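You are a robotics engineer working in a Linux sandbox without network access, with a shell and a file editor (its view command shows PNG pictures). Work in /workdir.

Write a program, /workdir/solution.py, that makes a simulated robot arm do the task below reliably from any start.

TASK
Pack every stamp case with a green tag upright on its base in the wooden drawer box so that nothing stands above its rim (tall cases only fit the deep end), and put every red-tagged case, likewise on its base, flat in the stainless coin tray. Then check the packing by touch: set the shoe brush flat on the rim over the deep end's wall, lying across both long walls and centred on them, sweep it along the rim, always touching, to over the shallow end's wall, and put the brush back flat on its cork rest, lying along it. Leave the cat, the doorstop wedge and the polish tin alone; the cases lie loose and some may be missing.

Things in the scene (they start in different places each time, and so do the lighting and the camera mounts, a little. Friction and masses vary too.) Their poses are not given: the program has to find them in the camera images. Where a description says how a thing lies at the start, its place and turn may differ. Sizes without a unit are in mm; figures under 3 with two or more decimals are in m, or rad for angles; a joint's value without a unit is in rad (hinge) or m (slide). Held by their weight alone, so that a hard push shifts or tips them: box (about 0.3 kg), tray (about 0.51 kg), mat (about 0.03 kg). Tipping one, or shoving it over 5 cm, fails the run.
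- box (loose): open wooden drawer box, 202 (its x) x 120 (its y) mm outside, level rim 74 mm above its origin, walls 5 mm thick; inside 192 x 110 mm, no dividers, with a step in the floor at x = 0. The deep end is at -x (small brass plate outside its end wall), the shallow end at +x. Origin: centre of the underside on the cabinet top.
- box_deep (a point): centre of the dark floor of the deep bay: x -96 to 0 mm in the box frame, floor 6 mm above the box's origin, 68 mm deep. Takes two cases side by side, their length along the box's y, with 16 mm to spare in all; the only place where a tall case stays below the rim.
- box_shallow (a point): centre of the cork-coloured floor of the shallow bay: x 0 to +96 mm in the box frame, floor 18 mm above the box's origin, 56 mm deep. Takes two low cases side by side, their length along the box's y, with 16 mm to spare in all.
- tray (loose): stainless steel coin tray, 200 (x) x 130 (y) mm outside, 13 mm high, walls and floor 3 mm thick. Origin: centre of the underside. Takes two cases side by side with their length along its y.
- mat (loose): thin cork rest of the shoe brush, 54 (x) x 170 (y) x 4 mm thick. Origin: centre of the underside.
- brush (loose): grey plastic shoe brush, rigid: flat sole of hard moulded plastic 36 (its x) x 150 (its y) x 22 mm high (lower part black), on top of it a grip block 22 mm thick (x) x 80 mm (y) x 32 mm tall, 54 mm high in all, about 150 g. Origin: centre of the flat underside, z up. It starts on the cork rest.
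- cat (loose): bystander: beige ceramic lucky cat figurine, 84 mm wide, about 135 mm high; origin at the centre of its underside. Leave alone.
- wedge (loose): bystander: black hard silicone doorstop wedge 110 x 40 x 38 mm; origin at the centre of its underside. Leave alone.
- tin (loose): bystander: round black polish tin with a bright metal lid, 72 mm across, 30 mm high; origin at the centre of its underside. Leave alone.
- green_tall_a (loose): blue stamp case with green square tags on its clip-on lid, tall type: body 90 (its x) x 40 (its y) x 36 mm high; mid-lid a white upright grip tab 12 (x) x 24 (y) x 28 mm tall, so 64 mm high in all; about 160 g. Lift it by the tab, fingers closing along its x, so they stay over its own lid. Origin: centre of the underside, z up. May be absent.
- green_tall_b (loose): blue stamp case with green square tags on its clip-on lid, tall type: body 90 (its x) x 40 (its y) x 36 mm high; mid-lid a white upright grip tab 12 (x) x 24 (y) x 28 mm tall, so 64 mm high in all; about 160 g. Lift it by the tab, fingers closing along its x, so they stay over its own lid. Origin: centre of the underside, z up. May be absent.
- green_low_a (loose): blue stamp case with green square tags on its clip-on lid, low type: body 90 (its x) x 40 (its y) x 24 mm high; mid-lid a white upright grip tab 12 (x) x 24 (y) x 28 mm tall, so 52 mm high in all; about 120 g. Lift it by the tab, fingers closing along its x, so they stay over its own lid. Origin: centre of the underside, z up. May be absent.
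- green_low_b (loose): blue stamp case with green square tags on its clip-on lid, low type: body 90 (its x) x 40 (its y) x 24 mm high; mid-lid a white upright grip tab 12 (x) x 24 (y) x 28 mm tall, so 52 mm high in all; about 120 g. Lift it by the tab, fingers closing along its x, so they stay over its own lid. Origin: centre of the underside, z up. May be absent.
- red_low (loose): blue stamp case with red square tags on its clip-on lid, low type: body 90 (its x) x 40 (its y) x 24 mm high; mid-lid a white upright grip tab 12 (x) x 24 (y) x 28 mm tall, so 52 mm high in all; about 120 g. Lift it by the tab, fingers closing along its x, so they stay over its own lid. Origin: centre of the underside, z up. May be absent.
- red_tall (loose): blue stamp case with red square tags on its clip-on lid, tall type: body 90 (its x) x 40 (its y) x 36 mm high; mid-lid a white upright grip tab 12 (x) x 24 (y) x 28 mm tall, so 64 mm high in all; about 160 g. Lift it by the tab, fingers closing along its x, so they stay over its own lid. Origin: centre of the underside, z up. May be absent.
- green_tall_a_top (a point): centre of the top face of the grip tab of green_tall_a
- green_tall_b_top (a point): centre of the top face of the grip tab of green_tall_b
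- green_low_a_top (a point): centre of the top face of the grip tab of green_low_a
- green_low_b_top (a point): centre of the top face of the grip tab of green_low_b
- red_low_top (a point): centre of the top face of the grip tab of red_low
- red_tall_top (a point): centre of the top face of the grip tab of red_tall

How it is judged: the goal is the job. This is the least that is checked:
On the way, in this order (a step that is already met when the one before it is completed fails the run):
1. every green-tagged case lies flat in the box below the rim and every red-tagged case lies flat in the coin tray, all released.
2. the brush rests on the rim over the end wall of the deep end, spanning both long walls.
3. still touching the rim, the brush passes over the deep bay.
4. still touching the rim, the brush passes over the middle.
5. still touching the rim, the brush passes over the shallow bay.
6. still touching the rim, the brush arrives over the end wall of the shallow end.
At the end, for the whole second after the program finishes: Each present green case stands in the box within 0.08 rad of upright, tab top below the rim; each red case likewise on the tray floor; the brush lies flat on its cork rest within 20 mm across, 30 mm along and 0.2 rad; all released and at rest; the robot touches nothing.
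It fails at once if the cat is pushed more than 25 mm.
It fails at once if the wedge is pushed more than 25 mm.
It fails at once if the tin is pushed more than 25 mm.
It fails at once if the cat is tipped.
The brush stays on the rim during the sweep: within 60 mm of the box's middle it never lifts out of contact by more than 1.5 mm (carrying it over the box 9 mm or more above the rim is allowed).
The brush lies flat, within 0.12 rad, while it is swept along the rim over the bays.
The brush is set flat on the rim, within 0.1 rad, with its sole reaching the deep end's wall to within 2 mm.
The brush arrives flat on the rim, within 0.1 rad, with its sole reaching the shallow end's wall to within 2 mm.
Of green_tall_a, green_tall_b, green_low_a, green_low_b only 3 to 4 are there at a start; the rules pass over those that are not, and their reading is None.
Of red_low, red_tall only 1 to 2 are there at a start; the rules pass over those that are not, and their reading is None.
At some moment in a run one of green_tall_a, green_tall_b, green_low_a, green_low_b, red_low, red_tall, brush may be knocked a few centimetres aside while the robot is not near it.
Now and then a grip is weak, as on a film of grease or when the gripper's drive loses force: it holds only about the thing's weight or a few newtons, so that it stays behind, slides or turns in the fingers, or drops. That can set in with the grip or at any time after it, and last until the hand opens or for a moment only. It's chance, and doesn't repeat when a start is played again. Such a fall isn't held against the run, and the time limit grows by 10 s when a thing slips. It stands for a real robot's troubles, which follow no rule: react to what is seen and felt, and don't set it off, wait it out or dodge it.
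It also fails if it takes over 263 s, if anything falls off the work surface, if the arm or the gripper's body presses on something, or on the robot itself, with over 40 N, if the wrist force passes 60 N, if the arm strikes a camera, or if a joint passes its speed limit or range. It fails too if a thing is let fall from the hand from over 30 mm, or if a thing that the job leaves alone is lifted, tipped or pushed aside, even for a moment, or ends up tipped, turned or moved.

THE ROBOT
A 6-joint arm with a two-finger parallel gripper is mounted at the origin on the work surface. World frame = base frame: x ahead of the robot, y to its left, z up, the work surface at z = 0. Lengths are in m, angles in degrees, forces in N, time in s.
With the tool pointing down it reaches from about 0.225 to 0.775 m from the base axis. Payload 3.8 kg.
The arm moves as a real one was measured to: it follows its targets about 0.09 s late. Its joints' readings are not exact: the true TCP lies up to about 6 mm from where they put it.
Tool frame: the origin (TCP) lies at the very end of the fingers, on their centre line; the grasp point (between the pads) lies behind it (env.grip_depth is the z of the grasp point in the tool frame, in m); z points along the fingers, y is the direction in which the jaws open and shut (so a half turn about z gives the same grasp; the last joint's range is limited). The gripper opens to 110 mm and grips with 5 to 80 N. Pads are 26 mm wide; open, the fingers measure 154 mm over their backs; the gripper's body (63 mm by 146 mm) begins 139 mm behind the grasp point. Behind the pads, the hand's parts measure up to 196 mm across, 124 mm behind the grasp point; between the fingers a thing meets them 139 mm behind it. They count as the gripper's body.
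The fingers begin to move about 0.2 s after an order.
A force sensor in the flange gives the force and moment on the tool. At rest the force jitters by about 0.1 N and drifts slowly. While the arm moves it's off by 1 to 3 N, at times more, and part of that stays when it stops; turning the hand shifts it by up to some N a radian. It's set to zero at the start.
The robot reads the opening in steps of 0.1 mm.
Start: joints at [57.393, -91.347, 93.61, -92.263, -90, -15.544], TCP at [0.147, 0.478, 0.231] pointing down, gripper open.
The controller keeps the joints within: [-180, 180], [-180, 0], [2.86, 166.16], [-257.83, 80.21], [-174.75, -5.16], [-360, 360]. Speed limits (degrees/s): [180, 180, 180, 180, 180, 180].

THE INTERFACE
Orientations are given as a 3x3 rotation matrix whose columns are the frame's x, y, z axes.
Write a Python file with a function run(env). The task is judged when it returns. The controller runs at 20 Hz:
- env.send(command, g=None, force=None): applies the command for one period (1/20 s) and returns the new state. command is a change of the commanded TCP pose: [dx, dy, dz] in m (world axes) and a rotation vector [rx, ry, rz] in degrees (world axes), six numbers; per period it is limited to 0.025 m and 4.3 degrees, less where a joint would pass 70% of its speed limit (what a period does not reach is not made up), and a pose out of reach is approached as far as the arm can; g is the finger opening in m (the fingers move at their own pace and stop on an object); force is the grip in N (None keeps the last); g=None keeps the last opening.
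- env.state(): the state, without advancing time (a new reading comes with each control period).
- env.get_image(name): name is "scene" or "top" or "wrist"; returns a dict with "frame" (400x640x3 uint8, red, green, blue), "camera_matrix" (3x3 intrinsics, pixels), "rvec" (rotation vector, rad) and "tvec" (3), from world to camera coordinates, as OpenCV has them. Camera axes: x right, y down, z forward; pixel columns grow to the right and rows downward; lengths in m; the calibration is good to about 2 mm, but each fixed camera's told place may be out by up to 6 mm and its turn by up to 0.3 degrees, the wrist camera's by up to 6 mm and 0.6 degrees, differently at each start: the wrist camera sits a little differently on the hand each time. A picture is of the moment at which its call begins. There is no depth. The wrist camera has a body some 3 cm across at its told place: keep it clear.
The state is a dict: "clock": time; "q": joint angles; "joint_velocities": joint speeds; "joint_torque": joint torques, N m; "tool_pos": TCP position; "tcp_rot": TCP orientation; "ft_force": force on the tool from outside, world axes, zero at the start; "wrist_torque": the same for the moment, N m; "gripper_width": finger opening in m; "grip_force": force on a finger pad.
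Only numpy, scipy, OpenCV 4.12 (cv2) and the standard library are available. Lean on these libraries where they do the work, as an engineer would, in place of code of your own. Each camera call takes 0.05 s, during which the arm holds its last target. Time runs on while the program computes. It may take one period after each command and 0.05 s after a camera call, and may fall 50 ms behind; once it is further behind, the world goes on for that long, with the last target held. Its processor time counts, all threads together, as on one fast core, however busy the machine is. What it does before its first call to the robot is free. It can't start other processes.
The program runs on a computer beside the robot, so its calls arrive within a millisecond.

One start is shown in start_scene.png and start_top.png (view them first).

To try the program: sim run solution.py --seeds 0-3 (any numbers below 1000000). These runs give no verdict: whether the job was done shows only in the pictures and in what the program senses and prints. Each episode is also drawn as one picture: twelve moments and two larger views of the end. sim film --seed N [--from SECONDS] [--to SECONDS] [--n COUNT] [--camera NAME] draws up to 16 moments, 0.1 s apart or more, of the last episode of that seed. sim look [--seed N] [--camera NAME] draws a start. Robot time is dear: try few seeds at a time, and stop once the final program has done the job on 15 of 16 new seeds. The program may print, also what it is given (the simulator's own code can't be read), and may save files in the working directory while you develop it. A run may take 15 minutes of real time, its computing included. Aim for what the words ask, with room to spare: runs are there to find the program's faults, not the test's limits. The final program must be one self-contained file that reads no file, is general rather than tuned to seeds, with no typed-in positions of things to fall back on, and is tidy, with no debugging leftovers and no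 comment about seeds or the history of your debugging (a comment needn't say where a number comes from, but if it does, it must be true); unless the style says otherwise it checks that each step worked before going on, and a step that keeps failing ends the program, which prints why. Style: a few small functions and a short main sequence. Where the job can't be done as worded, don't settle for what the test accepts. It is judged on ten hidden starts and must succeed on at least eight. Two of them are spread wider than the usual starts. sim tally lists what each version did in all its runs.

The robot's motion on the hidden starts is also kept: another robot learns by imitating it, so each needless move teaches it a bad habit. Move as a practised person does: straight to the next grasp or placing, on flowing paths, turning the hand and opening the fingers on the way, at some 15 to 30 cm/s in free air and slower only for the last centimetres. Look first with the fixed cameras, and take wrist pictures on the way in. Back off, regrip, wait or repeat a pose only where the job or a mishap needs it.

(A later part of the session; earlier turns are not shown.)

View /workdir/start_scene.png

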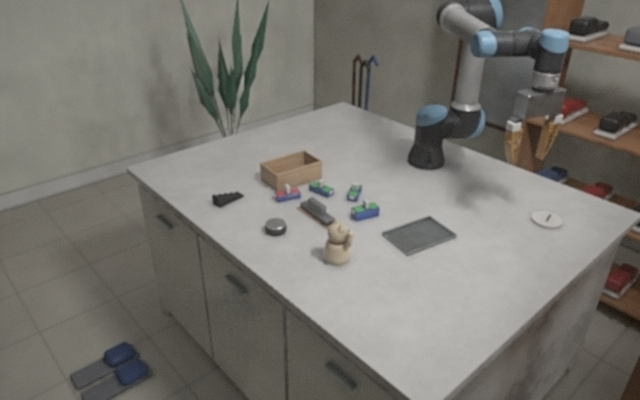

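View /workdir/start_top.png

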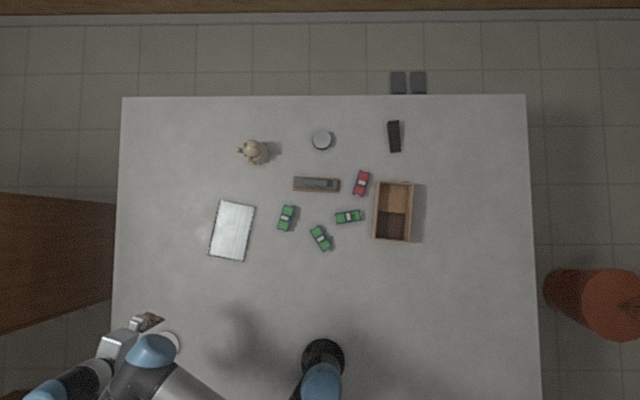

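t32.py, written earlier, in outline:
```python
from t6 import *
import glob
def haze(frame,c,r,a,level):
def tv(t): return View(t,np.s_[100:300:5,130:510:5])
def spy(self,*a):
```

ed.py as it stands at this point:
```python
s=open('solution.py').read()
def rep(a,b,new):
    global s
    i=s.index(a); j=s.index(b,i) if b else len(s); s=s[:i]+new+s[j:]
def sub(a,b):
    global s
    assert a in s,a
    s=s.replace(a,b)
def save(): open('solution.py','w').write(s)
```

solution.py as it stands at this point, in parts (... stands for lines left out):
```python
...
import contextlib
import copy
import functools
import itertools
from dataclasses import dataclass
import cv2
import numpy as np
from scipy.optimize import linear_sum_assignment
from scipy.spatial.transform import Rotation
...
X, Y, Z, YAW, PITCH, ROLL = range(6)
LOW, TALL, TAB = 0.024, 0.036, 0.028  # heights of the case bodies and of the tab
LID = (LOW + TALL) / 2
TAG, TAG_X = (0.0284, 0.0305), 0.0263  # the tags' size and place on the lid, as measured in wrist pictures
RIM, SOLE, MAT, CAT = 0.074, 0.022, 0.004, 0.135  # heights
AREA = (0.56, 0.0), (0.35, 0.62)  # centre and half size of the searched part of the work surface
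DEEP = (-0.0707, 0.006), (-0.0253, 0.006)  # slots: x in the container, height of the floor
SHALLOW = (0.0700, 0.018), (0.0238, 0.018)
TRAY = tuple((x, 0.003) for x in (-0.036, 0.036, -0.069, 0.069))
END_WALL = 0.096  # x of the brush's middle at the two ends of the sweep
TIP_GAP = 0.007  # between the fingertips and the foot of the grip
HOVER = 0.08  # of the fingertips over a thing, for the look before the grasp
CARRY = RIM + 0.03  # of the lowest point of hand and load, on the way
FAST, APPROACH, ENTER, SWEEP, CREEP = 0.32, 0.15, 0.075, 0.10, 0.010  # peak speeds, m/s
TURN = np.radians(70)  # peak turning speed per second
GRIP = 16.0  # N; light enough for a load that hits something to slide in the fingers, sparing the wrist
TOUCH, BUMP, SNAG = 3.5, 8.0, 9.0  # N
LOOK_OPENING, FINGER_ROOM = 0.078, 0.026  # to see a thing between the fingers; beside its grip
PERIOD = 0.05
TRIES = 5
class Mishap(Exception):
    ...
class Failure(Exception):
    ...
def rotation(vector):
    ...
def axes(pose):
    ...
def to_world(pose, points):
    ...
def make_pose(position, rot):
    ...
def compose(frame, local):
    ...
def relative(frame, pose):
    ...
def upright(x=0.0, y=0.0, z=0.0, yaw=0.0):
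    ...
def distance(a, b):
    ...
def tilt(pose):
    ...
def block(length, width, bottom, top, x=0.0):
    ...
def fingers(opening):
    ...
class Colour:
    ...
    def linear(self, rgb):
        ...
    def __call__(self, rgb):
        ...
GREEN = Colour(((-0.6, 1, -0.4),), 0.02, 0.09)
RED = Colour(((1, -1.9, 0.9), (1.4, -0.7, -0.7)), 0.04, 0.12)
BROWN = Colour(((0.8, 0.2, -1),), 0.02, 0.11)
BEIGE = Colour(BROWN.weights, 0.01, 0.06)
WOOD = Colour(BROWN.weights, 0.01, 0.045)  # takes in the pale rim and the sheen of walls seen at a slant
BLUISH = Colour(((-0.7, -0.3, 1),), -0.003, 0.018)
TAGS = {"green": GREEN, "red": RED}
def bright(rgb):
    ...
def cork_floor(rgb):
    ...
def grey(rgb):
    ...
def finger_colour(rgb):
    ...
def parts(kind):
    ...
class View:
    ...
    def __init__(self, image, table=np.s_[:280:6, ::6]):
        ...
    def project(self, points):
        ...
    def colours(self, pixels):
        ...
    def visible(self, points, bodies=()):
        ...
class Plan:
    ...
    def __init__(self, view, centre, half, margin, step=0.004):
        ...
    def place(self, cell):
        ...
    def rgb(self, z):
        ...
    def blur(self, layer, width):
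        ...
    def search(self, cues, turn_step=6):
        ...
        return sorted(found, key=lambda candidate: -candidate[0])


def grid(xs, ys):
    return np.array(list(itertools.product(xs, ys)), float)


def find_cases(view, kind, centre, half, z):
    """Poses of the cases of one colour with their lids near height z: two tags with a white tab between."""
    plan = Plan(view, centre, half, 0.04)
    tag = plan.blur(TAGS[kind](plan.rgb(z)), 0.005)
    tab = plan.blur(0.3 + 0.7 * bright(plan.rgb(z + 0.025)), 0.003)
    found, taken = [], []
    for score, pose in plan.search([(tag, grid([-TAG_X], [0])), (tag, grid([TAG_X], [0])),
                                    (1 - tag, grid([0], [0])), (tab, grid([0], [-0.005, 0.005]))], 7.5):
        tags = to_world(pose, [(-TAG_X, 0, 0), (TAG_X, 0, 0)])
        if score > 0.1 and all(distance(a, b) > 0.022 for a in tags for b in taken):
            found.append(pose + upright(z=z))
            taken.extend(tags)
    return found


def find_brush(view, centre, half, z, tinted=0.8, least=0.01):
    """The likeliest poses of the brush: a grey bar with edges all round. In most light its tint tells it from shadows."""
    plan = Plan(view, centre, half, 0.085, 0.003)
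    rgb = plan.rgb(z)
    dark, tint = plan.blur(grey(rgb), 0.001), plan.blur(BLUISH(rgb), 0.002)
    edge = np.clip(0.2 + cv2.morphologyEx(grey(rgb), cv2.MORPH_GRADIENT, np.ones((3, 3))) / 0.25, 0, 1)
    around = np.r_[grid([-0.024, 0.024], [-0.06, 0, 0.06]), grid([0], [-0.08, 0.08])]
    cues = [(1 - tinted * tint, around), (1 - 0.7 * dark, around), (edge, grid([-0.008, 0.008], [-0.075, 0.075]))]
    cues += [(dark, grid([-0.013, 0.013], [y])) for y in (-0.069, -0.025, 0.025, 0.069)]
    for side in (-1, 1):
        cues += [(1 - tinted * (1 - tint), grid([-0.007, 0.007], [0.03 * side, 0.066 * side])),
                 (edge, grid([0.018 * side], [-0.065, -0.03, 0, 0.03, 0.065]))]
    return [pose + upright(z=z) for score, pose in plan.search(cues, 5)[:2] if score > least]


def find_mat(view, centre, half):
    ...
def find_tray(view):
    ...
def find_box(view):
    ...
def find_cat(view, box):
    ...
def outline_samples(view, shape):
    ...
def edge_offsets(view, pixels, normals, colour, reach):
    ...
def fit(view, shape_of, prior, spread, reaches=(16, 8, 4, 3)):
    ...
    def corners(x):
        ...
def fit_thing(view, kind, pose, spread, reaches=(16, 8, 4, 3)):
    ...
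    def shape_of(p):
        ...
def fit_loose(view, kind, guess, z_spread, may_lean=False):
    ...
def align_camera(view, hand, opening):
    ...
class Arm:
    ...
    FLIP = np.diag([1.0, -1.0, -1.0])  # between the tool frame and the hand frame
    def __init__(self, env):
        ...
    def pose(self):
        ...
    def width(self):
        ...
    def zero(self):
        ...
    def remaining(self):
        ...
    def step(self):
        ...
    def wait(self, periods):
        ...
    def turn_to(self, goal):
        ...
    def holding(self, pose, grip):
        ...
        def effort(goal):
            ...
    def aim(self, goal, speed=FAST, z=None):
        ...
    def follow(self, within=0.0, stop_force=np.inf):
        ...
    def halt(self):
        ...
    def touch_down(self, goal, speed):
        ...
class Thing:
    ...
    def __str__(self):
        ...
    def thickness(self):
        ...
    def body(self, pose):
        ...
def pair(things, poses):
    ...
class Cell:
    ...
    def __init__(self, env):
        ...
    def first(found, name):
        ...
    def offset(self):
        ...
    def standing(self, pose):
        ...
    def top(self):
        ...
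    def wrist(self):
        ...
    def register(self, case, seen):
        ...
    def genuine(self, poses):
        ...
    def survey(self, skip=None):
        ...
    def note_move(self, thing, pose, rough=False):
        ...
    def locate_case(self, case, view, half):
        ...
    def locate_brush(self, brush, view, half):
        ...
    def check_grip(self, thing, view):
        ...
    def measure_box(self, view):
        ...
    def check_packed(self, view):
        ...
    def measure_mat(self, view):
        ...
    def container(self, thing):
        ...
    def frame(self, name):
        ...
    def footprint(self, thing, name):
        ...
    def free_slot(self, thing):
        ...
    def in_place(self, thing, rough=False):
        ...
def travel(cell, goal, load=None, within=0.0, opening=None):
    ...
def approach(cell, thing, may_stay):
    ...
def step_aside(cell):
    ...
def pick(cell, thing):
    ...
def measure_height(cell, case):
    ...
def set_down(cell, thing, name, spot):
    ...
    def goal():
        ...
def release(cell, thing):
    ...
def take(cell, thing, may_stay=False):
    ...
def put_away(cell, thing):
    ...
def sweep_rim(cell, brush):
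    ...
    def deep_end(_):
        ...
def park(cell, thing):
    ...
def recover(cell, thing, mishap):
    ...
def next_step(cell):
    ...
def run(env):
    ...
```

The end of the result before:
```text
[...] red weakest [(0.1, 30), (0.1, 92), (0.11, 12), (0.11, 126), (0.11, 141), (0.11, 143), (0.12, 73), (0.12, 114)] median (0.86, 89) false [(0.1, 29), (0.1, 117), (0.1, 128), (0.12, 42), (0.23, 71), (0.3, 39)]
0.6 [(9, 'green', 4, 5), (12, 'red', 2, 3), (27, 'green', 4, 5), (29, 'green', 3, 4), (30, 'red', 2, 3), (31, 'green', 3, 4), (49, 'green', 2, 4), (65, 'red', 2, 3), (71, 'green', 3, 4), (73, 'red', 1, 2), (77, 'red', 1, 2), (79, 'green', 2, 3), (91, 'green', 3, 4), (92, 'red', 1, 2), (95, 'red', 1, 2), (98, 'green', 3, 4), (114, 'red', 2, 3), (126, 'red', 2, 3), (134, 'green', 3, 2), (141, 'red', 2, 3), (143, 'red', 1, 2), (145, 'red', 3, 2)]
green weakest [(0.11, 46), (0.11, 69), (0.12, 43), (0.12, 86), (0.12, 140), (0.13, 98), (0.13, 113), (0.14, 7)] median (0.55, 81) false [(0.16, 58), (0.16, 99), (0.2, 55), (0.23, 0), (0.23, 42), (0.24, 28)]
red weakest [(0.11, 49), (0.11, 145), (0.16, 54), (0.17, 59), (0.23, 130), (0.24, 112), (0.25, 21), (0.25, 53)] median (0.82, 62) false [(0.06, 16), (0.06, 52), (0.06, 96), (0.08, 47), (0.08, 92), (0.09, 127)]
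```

```bash
cd /workdir; cat > t33.py <<'E'
from t32 import *
import sys
def share(c,rgb): return c.linear(rgb)/(rgb@np.float32([1,1,1])+.15)
def make(bl,floor,tabw,side,tabz=.025,thr=.15):
    def fc(view,kind,centre,half,z):
        plan=Plan(view,centre,half,.05); rgb=plan.rgb(z)
        tag=plan.blur(np.maximum(share(TAGS[kind],rgb)-.01,0),bl); tag/=np.maximum(cv2.dilate(tag,np.ones((11,11))),floor)
        tab=plan.blur(1-tabw+tabw*bright(plan.rgb(z+tabz)),.003)
        cues=[(tag,grid([-TAG_X],[0])),(tag,grid([TAG_X],[0])),(1-tag,grid([0],[0])),(tab,grid([0],[-.005,.005]))]
        if side:
            blue=plan.blur(1-side+side*np.maximum(BLUISH(rgb),0),.002); cues+=[(blue,grid([-.01,.01],[-.016,.016]))]
        found,taken=[],[]
        for score,pose in plan.search(cues,7.5):
            tags=to_world(pose,[(-TAG_X,0,0),(TAG_X,0,0)])
            if score>thr and all(distance(a,b)>.022 for a in tags for b in taken): found.append(pose+upright(z=z)); taken.extend(tags)
        return found
    return fc
if __name__=='__main__':
  rng=np.random.default_rng(0); fc=make(.006,.04,.7,.5); TR=[{k:fc(tv(t),k,*AREA,LID) for k in TAGS} for t in TOPS]
  import old
  print('differs from old',[(n,k,len(tr[k]),len(o)) for n,(t,tr) in enumerate(zip(TOPS,TR)) for k in TAGS for o in [old.find_cases(tv(t),k,*AREA,LID)] if len(o)!=len(tr[k]) or any(min(distance(p,q) for q in tr[k])>.012 for p in o)])
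  HZ=[]
  for t,tr in zip(TOPS,TR):
    v=tv(t); A=tr['green']+tr['red']; HZ.append(tv(dict(t,frame=haze(t['frame'],v.project(A[rng.integers(len(A))][:3]),60,.5,v.surface*1.05))))
  pickle.dump((TR,HZ),open('tops.pkl','wb'))
  for par in ((.006,.04,.7,0),(.006,.04,.7,.5),(.004,.04,.7,.5),(.006,.03,.7,.7)):
    fc=make(*par)
    for name,VS in (('real',[tv(t) for t in TOPS]),('haze',HZ)):
        on=[];stray=[];ratio=[];bad=[]
        for n,(v,tr) in enumerate(zip(VS,TR)):
            for k in TAGS:
                F=fc(v,k,*AREA,LID)
                if len(F)!=len(tr[k]) or any(min(distance(p,q) for q in tr[k])>.012 for p in F): bad.append((n,k))
                sc=[max([s for s,p in SC if distance(p,q)<.012]+[1e-3]) for q in tr[k]]; on+=[(round(float(s),2),n) for s in sc]
                for s,p in SC[:12]:
                    d=[distance(p,q) for q in tr[k]]
                    if min(d)>.012:
                        near=[x for x,dd in zip(sc,d) if dd<.06]
                        if near: ratio.append((round(float(s/max(near)),2),n))
                        else: stray.append((round(float(s),2),n,k))
        print(par,name,'bad',bad,'\n  weakest',sorted(on)[:5],'med',sorted(on)[len(on)//2][0],'stray',sorted(stray)[-3:],'cross',sorted(ratio)[-4:])
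E
python3 t33.py
```

```text
differs from old [(3, 'red', 2, 1), (7, 'green', 3, 2), (11, 'red', 2, 1), (12, 'red', 3, 2), (16, 'red', 4, 2), (19, 'green', 4, 3), (29, 'red', 3, 2), (43, 'green', 3, 2), (49, 'green', 4, 2), (49, 'red', 1, 0), (53, 'green', 3, 2), (54, 'red', 2, 1), (65, 'red', 3, 2), (77, 'red', 3, 1), (95, 'red', 2, 1), (98, 'green', 4, 3), (98, 'red', 1, 0), (105, 'red', 2, 1), (113, 'red', 2, 1), (114, 'red', 4, 2), (117, 'red', 3, 2), (120, 'red', 2, 1), (123, 'red', 3, 2), (139, 'red', 2, 1), (141, 'red', 3, 2), (142, 'red', 2, 1), (146, 'red', 4, 2)]
(0.006, 0.04, 0.7, 0) real bad [(3, 'red'), (4, 'red'), (5, 'red'), (6, 'red'), (7, 'red'), (8, 'red'), (11, 'red'), (12, 'red'), (14, 'red'), (16, 'red'), (22, 'red'), (25, 'red'), (26, 'red'), (28, 'red'), (29, 'red'), (30, 'red'), (31, 'red'), (32, 'red'), (33, 'red'), (34, 'red'), (35, 'red'), (36, 'red'), (37, 'red'), (41, 'red'), (47, 'red'), (51, 'red'), (52, 'red'), (53, 'red'), (55, 'red'), (58, 'red'), (61, 'red'), (63, 'red'), (65, 'red'), (67, 'red'), (68, 'red'), (71, 'red'), (73, 'red'), (75, 'red'), (77, 'red'), (78, 'red'), (82, 'red'), (83, 'red'), (84, 'red'), (85, 'red'), (87, 'red'), (89, 'red'), (90, 'red'), (91, 'red'), (92, 'red'), (93, 'red'), (96, 'red'), (97, 'red'), (98, 'red'), (99, 'red'), (100, 'red'), (101, 'red'), (104, 'red'), (105, 'red'), (106, 'red'), (107, 'red'), (108, 'red'), (109, 'red'), (110, 'red'), (111, 'red'), (114, 'red'), (115, 'red'), (116, 'red'), (119, 'red'), (120, 'red'), (121, 'red'), (122, 'red'), (125, 'red'), (127, 'red'), (128, 'red'), (129, 'red'), (131, 'red'), (132, 'red'), (135, 'red'), (137, 'red'), (139, 'red'), (142, 'red'), (143, 'red'), (144, 'red'), (146, 'red'), (147, 'red')] 
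  weakest [(0.31, 11), (0.31, 16), (0.31, 77), (0.31, 105), (0.31, 139)] med 0.81 stray [(0.38, 3, 'green'), (0.44, 42, 'green'), (0.47, 65, 'green')] cross [(0.86, 3), (0.88, 12), (0.9, 98), (0.91, 123)]
(0.006, 0.04, 0.7, 0) haze bad [(3, 'red'), (6, 'red'), (11, 'red'), (12, 'red'), (16, 'red'), (26, 'red'), (29, 'red'), (35, 'red'), (41, 'red'), (47, 'red'), (49, 'green'), (65, 'red'), (68, 'red'), (71, 'red'), (77, 'red'), (91, 'red'), (96, 'red'), (105, 'red'), (107, 'red'), (108, 'red'), (114, 'red'), (117, 'red'), (121, 'red'), (122, 'red'), (123, 'red'), (127, 'red'), (131, 'red'), (132, 'red'), (139, 'red'), (141, 'red'), (142, 'red'), (144, 'red'), (146, 'red')] 
  weakest [(0.0, 11), (0.0, 12), (0.0, 29), (0.0, 77), (0.0, 105)] med 0.84 stray [(0.34, 73, 'green'), (0.39, 42, 'green'), (0.46, 65, 'green')] cross [(117.35, 12), (122.05, 12), (171.54, 29), (213.7, 12)]
(0.006, 0.04, 0.7, 0.5) real bad [] 
  weakest [(0.15, 77), (0.16, 3), (0.16, 11), (0.16, 16), (0.16, 16)] med 0.79 stray [(0.27, 90, 'green'), (0.32, 42, 'green'), (0.36, 65, 'green')] cross [(0.85, 16), (0.86, 3), (0.88, 12), (0.91, 123)]
(0.006, 0.04, 0.7, 0.5) haze bad [(3, 'red'), (11, 'red'), (12, 'red'), (16, 'red'), (29, 'red'), (49, 'green'), (77, 'red'), (105, 'red'), (114, 'red'), (117, 'red'), (120, 'red'), (123, 'red'), (139, 'red'), (141, 'red'), (142, 'red')] 
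  weakest [(0.0, 11), (0.0, 12), (0.0, 29), (0.0, 77), (0.0, 77)] med 0.76 stray [(0.23, 73, 'green'), (0.26, 42, 'green'), (0.31, 65, 'green')] cross [(58.68, 12), (61.03, 12), (85.77, 29), (106.85, 12)]
(0.004, 0.04, 0.7, 0.5) real bad [(4, 'red'), (6, 'red'), (26, 'red'), (77, 'red'), (115, 'red'), (131, 'red'), (132, 'red')] 
  weakest [(0.0, 77), (0.0, 77), (0.17, 3), (0.18, 16), (0.18, 29)] med 0.86 stray [(0.27, 90, 'green'), (0.31, 42, 'green'), (0.35, 65, 'green')] cross [(58.69, 77), (59.99, 77), (119.35, 77), (181.32, 77)]
(0.004, 0.04, 0.7, 0.5) haze bad [(3, 'red'), (11, 'red'), (12, 'red'), (16, 'red'), (29, 'red'), (49, 'green'), (77, 'red'), (105, 'red'), (114, 'red'), (117, 'red'), (123, 'red'), (139, 'red'), (141, 'red'), (142, 'red')] 
  weakest [(0.0, 11), (0.0, 12), (0.0, 77), (0.0, 77), (0.0, 105)] med 0.83 stray [(0.22, 73, 'green'), (0.25, 42, 'green'), (0.31, 65, 'green')] cross [(63.82, 12), (67.91, 12), (71.3, 12), (121.02, 12)]
(0.006, 0.03, 0.7, 0.7) real bad [(3, 'red'), (11, 'red'), (12, 'red'), (16, 'red'), (29, 'red'), (65, 'red'), (77, 'red'), (105, 'red'), (114, 'red'), (117, 'red'), (120, 'red'), (123, 'red'), (139, 'red'), (141, 'red'), (142, 'red'), (146, 'red')] 
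  weakest [(0.09, 16), (0.1, 146), (0.11, 11), (0.11, 105), (0.11, 114)] med 0.78 stray [(0.24, 90, 'green'), (0.27, 42, 'green'), (0.31, 65, 'green')] cross [(0.91, 117), (0.92, 12), (0.93, 123), (1.01, 141)]
(0.006, 0.03, 0.7, 0.7) haze bad [(3, 'red'), (11, 'red'), (12, 'red'), (16, 'red'), (29, 'red'), (49, 'green'), (65, 'red'), (77, 'red'), (105, 'red'), (114, 'red'), (117, 'red'), (120, 'red'), (123, 'red'), (139, 'red'), (141, 'red'), (142, 'red'), (146, 'red')] 
  weakest [(0.0, 11), (0.0, 12), (0.0, 77), (0.0, 77), (0.0, 105)] med 0.74 stray [(0.19, 73, 'green'), (0.21, 42, 'green'), (0.26, 65, 'green')] cross [(42.26, 117), (44.0, 12), (51.95, 123), (85.48, 12)]
```

```bash
cd /workdir; python3 - <<'E'
from ed import *
rep('def find_cases','def find_brush','''def find_cases(view, kind, centre, half, z):
    """Poses of the cases of one colour with their lids near height z: two tags with a white tab on blue between."""
    plan, colour = Plan(view, centre, half, 0.04), TAGS[kind]
    rgb = plan.rgb(z)
    tag = plan.blur(np.maximum(colour.linear(rgb) - colour.start, 0), 0.006)
    tag /= np.maximum(cv2.dilate(tag, np.ones((11, 11))), FLOOR[kind])
    tab = plan.blur(0.3 + 0.7 * bright(plan.rgb(z + 0.025)), 0.003)
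    lid = plan.blur(0.5 + 0.5 * BLUISH(rgb), 0.002)
    cues = [(tag, grid([-TAG_X], [0])), (tag, grid([TAG_X], [0])), (1 - tag, grid([0], [0])),
            (tab, grid([0], [-0.005, 0.005])), (lid, grid([-0.01, 0.01], [-0.016, 0.016]))]
    choices = [(0.0, [], [])]  # sets of cases that share no tag: score, poses, tags
    for score, pose in plan.search(cues, 7.5)[:8]:
        tags = [*to_world(pose, [(-TAG_X, 0, 0), (TAG_X, 0, 0)])]
        choices += [(total + score, poses + [pose + upright(z=z)], taken + tags) for total, poses, taken in choices
                    if score > 0.15 and all(distance(a, b) > 0.022 for a in tags for b in taken)]
    return max(choices, key=lambda choice: choice[0])[1]


FLOOR={'green':.05,'red':.12}
''')
save()
E
cat > t34.py <<'E'
from t32 import *
import old
TR0,HZ=pickle.load(open('tops.pkl','rb'))
REAL=[tv(t) for t in TOPS]
TR=[{k:find_cases(v,k,*AREA,LID) for k in TAGS} for v in REAL]
print('differs from old',[(n,k,len(tr[k]),len(o)) for n,(v,tr) in enumerate(zip(REAL,TR)) for k in TAGS for o in [old.find_cases(v,k,*AREA,LID)] if len(o)!=len(tr[k]) or any(min(distance(p,q) for q in tr[k])>.012 for p in o)])
for name,VS in (('real',REAL),('haze',HZ)):
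  for k in TAGS:
    on=[];stray=[];ratio=[];bad=[];T=0
    for n,(v,tr) in enumerate(zip(VS,TR)):
        t=time.time();F=find_cases(v,k,*AREA,LID);T+=time.time()-t
        if len(F)!=len(tr[k]) or any(min(distance(p,q) for q in tr[k])>.012 for p in F): bad.append(n)
        sc=[max([s for s,p in SC if distance(p,q)<.012]+[1e-3]) for q in tr[k]]; on+=[(round(float(s),2),n) for s in sc]
        for s,p in SC[:12]:
            tags=to_world(p,[(-TAG_X,0,0),(TAG_X,0,0)])
            if not any(distance(a,b)<.022 for a in tags for q in tr[k] for b in to_world(q,[(-TAG_X,0,0),(TAG_X,0,0)])): stray.append((round(float(s),2),n))
    print(name,k,'ms',round(T/150*1e3),'bad',bad,'weakest',sorted(on)[:5],'med',sorted(on)[len(on)//2][0],'stray',sorted(stray)[-3:])
E
python3 t34.py
```

```text
differs from old [(7, 'green', 3, 2), (19, 'green', 4, 3), (43, 'green', 3, 2), (49, 'green', 4, 2), (49, 'red', 1, 0), (53, 'green', 3, 2), (54, 'red', 2, 1), (95, 'red', 2, 1), (98, 'green', 4, 3), (98, 'red', 1, 0), (113, 'red', 2, 1)]
real green ms 25 bad [] weakest [(0.61, 46), (0.67, 49), (0.68, 134), (0.69, 14), (0.7, 136)] med 0.81 stray [(0.1, 40), (0.11, 40), (0.11, 40)]
real red ms 27 bad [] weakest [(0.53, 108), (0.54, 35), (0.55, 91), (0.56, 48), (0.56, 71)] med 0.68 stray [(0.05, 71), (0.05, 117), (0.08, 37)]
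haze green ms 26 bad [] weakest [(0.4, 49), (0.56, 49), (0.62, 7), (0.62, 13), (0.62, 86)] med 0.79 stray [(0.08, 129), (0.09, 129), (0.09, 129)]
haze red ms 25 bad [] weakest [(0.41, 95), (0.42, 49), (0.46, 95), (0.49, 35), (0.49, 71)] med 0.61 stray [(0.04, 71), (0.04, 126), (0.07, 37)]
```

```bash
cd /workdir; python3 - <<'E'
from ed import *
sub('''FLOOR={'green':.05,'red':.12}
''','')
sub('''    plan, colour = Plan(view, centre, half, 0.04), TAGS[kind]
    rgb = plan.rgb(z)
    tag = plan.blur(np.maximum(colour.linear(rgb) - colour.start, 0), 0.006)
    tag /= np.maximum(cv2.dilate(tag, np.ones((11, 11))), FLOOR[kind])
''','''    plan, noise = Plan(view, centre, half, 0.04), 0.04 if kind == "red" else 0.02
    rgb = plan.rgb(z)
    tag = plan.blur(np.maximum(TAGS[kind].linear(rgb) - noise, 0), 0.006)
    tag /= np.maximum(cv2.dilate(tag, np.ones((11, 11))), 3 * noise)  # 1 on any tag, however washed out
''')
sub('if score > 0.15 and all(distance(a, b) > 0.022','if score > 0.22 and all(distance(a, b) > 0.022')
save()
E
cat > t35.py <<'E'
from t32 import *
rng=np.random.default_rng(0); R={k:[] for k in('box','tray','mat','cat')}; ims=[]
def gap(a,b,sym): return (distance(a,b)*1e3,abs((a[3]-b[3]+sym/2)%sym-sym/2)*1e3)
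def second(p): return max([s for s,q in SC if distance(p,q)>.06]+[1e-4])
for n,t in enumerate(TOPS):
    v=tv(t); B=find_box(v); im=np.ascontiguousarray(t['frame'][...,::-1])
    def poly(p,l,wd,z,col): cv2.polylines(im,[cv2.convexHull(np.int32(v.project(to_world(p,block(l,wd,z,z)))*16))],True,col,1,cv2.LINE_AA,4)
    for name,f,sym in (('box',find_box,2*np.pi),('tray',find_tray,np.pi),('mat',lambda v:find_mat(v,*AREA),np.pi),('cat',lambda v:[find_cat(v,B[0])] if B else [],np.pi)):
        F=f(v); sc=(round(float(SC[0][0]),2),round(float(second(SC[0][1])),2)) if name in('tray','mat') else (0,0)
        if not F: print(n,name,'not found',sc); continue
        if name=='box': poly(F[0],.202,.12,RIM,(0,255,255)); cv2.circle(im,tuple(np.int32(v.project(to_world(F[0],[-.125,0,RIM]))).tolist()),3,(0,0,255),-1)
        if name=='tray': poly(F[0],.2,.13,.013,(255,255,0))
        if name=='mat': poly(F[0],.054,.17,0,(255,0,0))
        if name=='cat': cv2.circle(im,tuple(np.int32(v.project(F[0][:3]+[0,0,.07])).tolist()),4,(255,0,255),-1)
        h=tv(dict(t,frame=haze(t['frame'],v.project(F[0][:3])+rng.normal(size=2)*20,60,.5,v.surface*1.05))); G=f(h)
        sh=(round(float(SC[0][0]),2),round(float(second(SC[0][1])),2)) if name in('tray','mat') and SC else (0,0)
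        R[name].append((n,sc,sh,gap(F[0],G[0],sym) if G else None))
    for k in TAGS:
        for p in find_cases(v,k,*AREA,LID): poly(p,.11,.06,0,(0,255,0) if k=='green' else (0,0,255))
    ims.append(cv2.putText(im[90:300,130:510].copy(),str(n),(3,205),0,.6,(0,0,0),2))
for k,r in R.items():
    print(k,'lost in haze',[x[0] for x in r if x[3] is None],'off in haze',[(x[0],round(x[3][0]),round(x[3][1])) for x in r if x[3] and (x[3][0]>(30 if k=='cat' else 8) or x[3][1]>120)])
    if k in('tray','mat'): print('  weakest',sorted((x[1],x[0]) for x in r)[:5],'\n  closest',sorted((round(x[1][1]/x[1][0],2),x[0]) for x in r)[-5:],'\n  haze weakest',sorted((x[2],x[0]) for x in r)[:5])
for name,a in (('o.png',ims[60:105]),('o2.png',ims[105:150])): cv2.imwrite(name,np.vstack([np.hstack(a[k:k+5]) for k in range(0,45,5)]))
E
python3 t35.py
```

View /workdir/o.png

View /workdir/o2.png

```text
59 box not found (0, 0)
59 cat not found (0, 0)
box lost in haze [0, 2, 3, 4, 9, 10, 11, 14, 15, 17, 18, 19, 20, 21, 22, 24, 25, 26, 28, 33, 38, 39, 40, 41, 43, 44, 45, 46, 48, 49, 50, 51, 52, 53, 54, 55, 56, 57, 58, 60, 63, 64, 66, 68, 69, 70, 74, 76, 79, 83, 84, 86, 87, 89, 93, 94, 95, 100, 102, 105, 106, 107, 108, 109, 110, 112, 113, 115, 116, 121, 124, 125, 130, 132, 133, 134, 135, 136, 137, 138, 139, 140, 146, 148] off in haze []
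tray lost in haze [] off in haze [(0, 500, 1326), (1, 393, 1536), (2, 303, 1466), (3, 536, 0), (4, 501, 349), (6, 291, 1187), (7, 440, 838), (8, 247, 0), (9, 467, 209), (13, 304, 628), (14, 422, 279), (15, 379, 1117), (16, 270, 0), (19, 320, 209), (20, 415, 559), (21, 411, 1466), (22, 318, 1466), (23, 245, 838), (24, 315, 1396), (25, 430, 1536), (26, 292, 1536), (28, 346, 977), (29, 370, 489), (30, 587, 1536), (31, 354, 1466), (32, 341, 1187), (33, 452, 70), (35, 442, 419), (37, 524, 628), (38, 412, 209), (40, 362, 1326), (41, 171, 419), (42, 488, 1326), (43, 423, 70), (45, 400, 1326), (47, 313, 1536), (48, 465, 698), (49, 599, 698), (51, 326, 349), (53, 285, 1257), (54, 311, 628), (56, 235, 209), (58, 441, 489), (59, 446, 279), (61, 346, 209), (64, 409, 1466), (65, 240, 419), (66, 410, 0), (67, 500, 279), (68, 492, 140), (69, 278, 908), (70, 284, 70), (72, 280, 1047), (73, 442, 349), (74, 329, 628), (75, 431, 908), (76, 385, 1047), (78, 503, 1466), (79, 306, 1117), (81, 361, 1466), (82, 479, 349), (84, 421, 1396), (85, 437, 1117), (86, 7, 140), (87, 271, 698), (90, 468, 1257), (92, 396, 70), (93, 349, 489), (94, 590, 908), (95, 259, 1326), (96, 270, 1326), (97, 330, 0), (98, 425, 1326), (100, 494, 1536), (101, 434, 489), (102, 356, 1466), (103, 333, 70), (104, 274, 768), (105, 430, 70), (106, 275, 489), (107, 285, 140), (108, 467, 279), (109, 341, 1187), (110, 345, 1466), (113, 406, 279), (115, 399, 209), (116, 351, 489), (117, 378, 1466), (118, 351, 1257), (119, 433, 70), (120, 397, 279), (121, 336, 1187), (122, 412, 1047), (125, 386, 908), (126, 364, 1466), (128, 373, 0), (130, 334, 1117), (131, 576, 1466), (132, 372, 209), (133, 440, 768), (136, 288, 1536), (138, 247, 977), (139, 527, 419), (140, 534, 279), (141, 455, 768), (142, 282, 838), (143, 326, 419), (145, 409, 908), (148, 391, 908), (149, 350, 1466)]
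  weakest [((0.41, 0.23), 22), ((0.47, 0.22), 40), ((0.54, 0.27), 43), ((0.56, 0.2), 48), ((0.6, 0.34), 59)] 
  closest [(0.49, 106), (0.5, 43), (0.56, 22), (0.57, 59), (0.68, 130)] 
  haze weakest [((0.1, 0.09), 86), ((0.1, 0.09), 95), ((0.1, 0.1), 7), ((0.12, 0.12), 98), ((0.13, 0.1), 46)]
mat lost in haze [49] off in haze [(0, 272, 0), (1, 496, 0), (2, 496, 1361), (3, 350, 209), (4, 247, 105), (5, 368, 209), (6, 437, 0), (7, 363, 209), (8, 410, 524), (9, 418, 105), (10, 340, 314), (11, 448, 209), (12, 466, 1466), (13, 526, 733), (14, 404, 209), (15, 566, 1466), (16, 376, 0), (17, 383, 105), (18, 300, 1361), (19, 397, 0), (20, 400, 209), (21, 388, 0), (22, 404, 209), (23, 280, 209), (24, 504, 0), (25, 360, 0), (26, 380, 209), (27, 283, 1466), (28, 434, 1257), (29, 298, 628), (30, 334, 1361), (31, 459, 0), (32, 475, 209), (33, 227, 419), (34, 373, 0), (36, 411, 105), (37, 432, 0), (38, 362, 209), (39, 205, 1361), (40, 484, 0), (41, 391, 105), (42, 426, 1466), (43, 480, 105), (44, 407, 1571), (45, 399, 314), (46, 576, 209), (47, 336, 1257), (48, 406, 1466), (50, 392, 0), (53, 455, 1466), (54, 526, 105), (55, 286, 1361), (56, 445, 105), (57, 373, 628), (58, 247, 105), (59, 354, 1257), (60, 416, 105), (61, 338, 105), (62, 364, 105), (63, 287, 1571), (64, 313, 105), (65, 523, 105), (66, 281, 209), (67, 330, 314), (68, 369, 1361), (69, 477, 0), (70, 498, 105), (71, 474, 105), (72, 484, 0), (73, 293, 105), (74, 291, 1466), (75, 427, 105), (76, 273, 209), (78, 303, 105), (79, 392, 105), (80, 495, 0), (81, 444, 209), (82, 466, 0), (83, 215, 105), (84, 635, 1361), (85, 379, 105), (86, 344, 105), (87, 338, 209), (88, 608, 105), (89, 475, 0), (90, 323, 105), (91, 166, 1257), (92, 323, 0), (93, 349, 314), (94, 350, 1466), (95, 501, 209), (96, 486, 1361), (97, 470, 105), (98, 170, 1466), (99, 586, 105), (100, 292, 0), (101, 316, 105), (102, 319, 105), (103, 207, 1466), (104, 394, 105), (105, 486, 628), (106, 296, 105), (107, 469, 1361), (108, 316, 0), (109, 318, 105), (110, 432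, 105), (111, 464, 105), (112, 274, 105), (113, 272, 1361), (114, 509, 1571), (115, 291, 1257), (116, 391, 314), (117, 304, 0), (118, 519, 105), (119, 602, 105), (120, 388, 1466), (121, 284, 1257), (122, 352, 209), (123, 435, 209), (124, 367, 105), (125, 416, 105), (126, 319, 209), (127, 548, 105), (128, 271, 209), (129, 413, 209), (130, 511, 1257), (132, 477, 105), (134, 460, 209), (135, 225, 105), (136, 512, 1571), (137, 484, 105), (138, 345, 1152), (139, 467, 1466), (140, 420, 105), (141, 315, 209), (142, 378, 105), (143, 428, 314), (144, 283, 1152), (146, 318, 0), (147, 327, 209), (148, 433, 314), (149, 420, 524)]
  weakest [((0.07, 0.06), 98), ((0.1, 0.07), 15), ((0.12, 0.05), 40), ((0.12, 0.07), 13), ((0.13, 0.06), 74)] 
  closest [(0.58, 13), (0.58, 87), (0.62, 138), (0.7, 15), (0.86, 98)] 
  haze weakest [((0.03, 0.02), 49), ((0.04, 0.03), 92), ((0.04, 0.04), 68), ((0.04, 0.04), 69), ((0.04, 0.04), 79)]
cat lost in haze [] off in haze [(12, 389, 0), (15, 276, 0), (98, 222, 0), (123, 308, 0), (133, 313, 0)]
```

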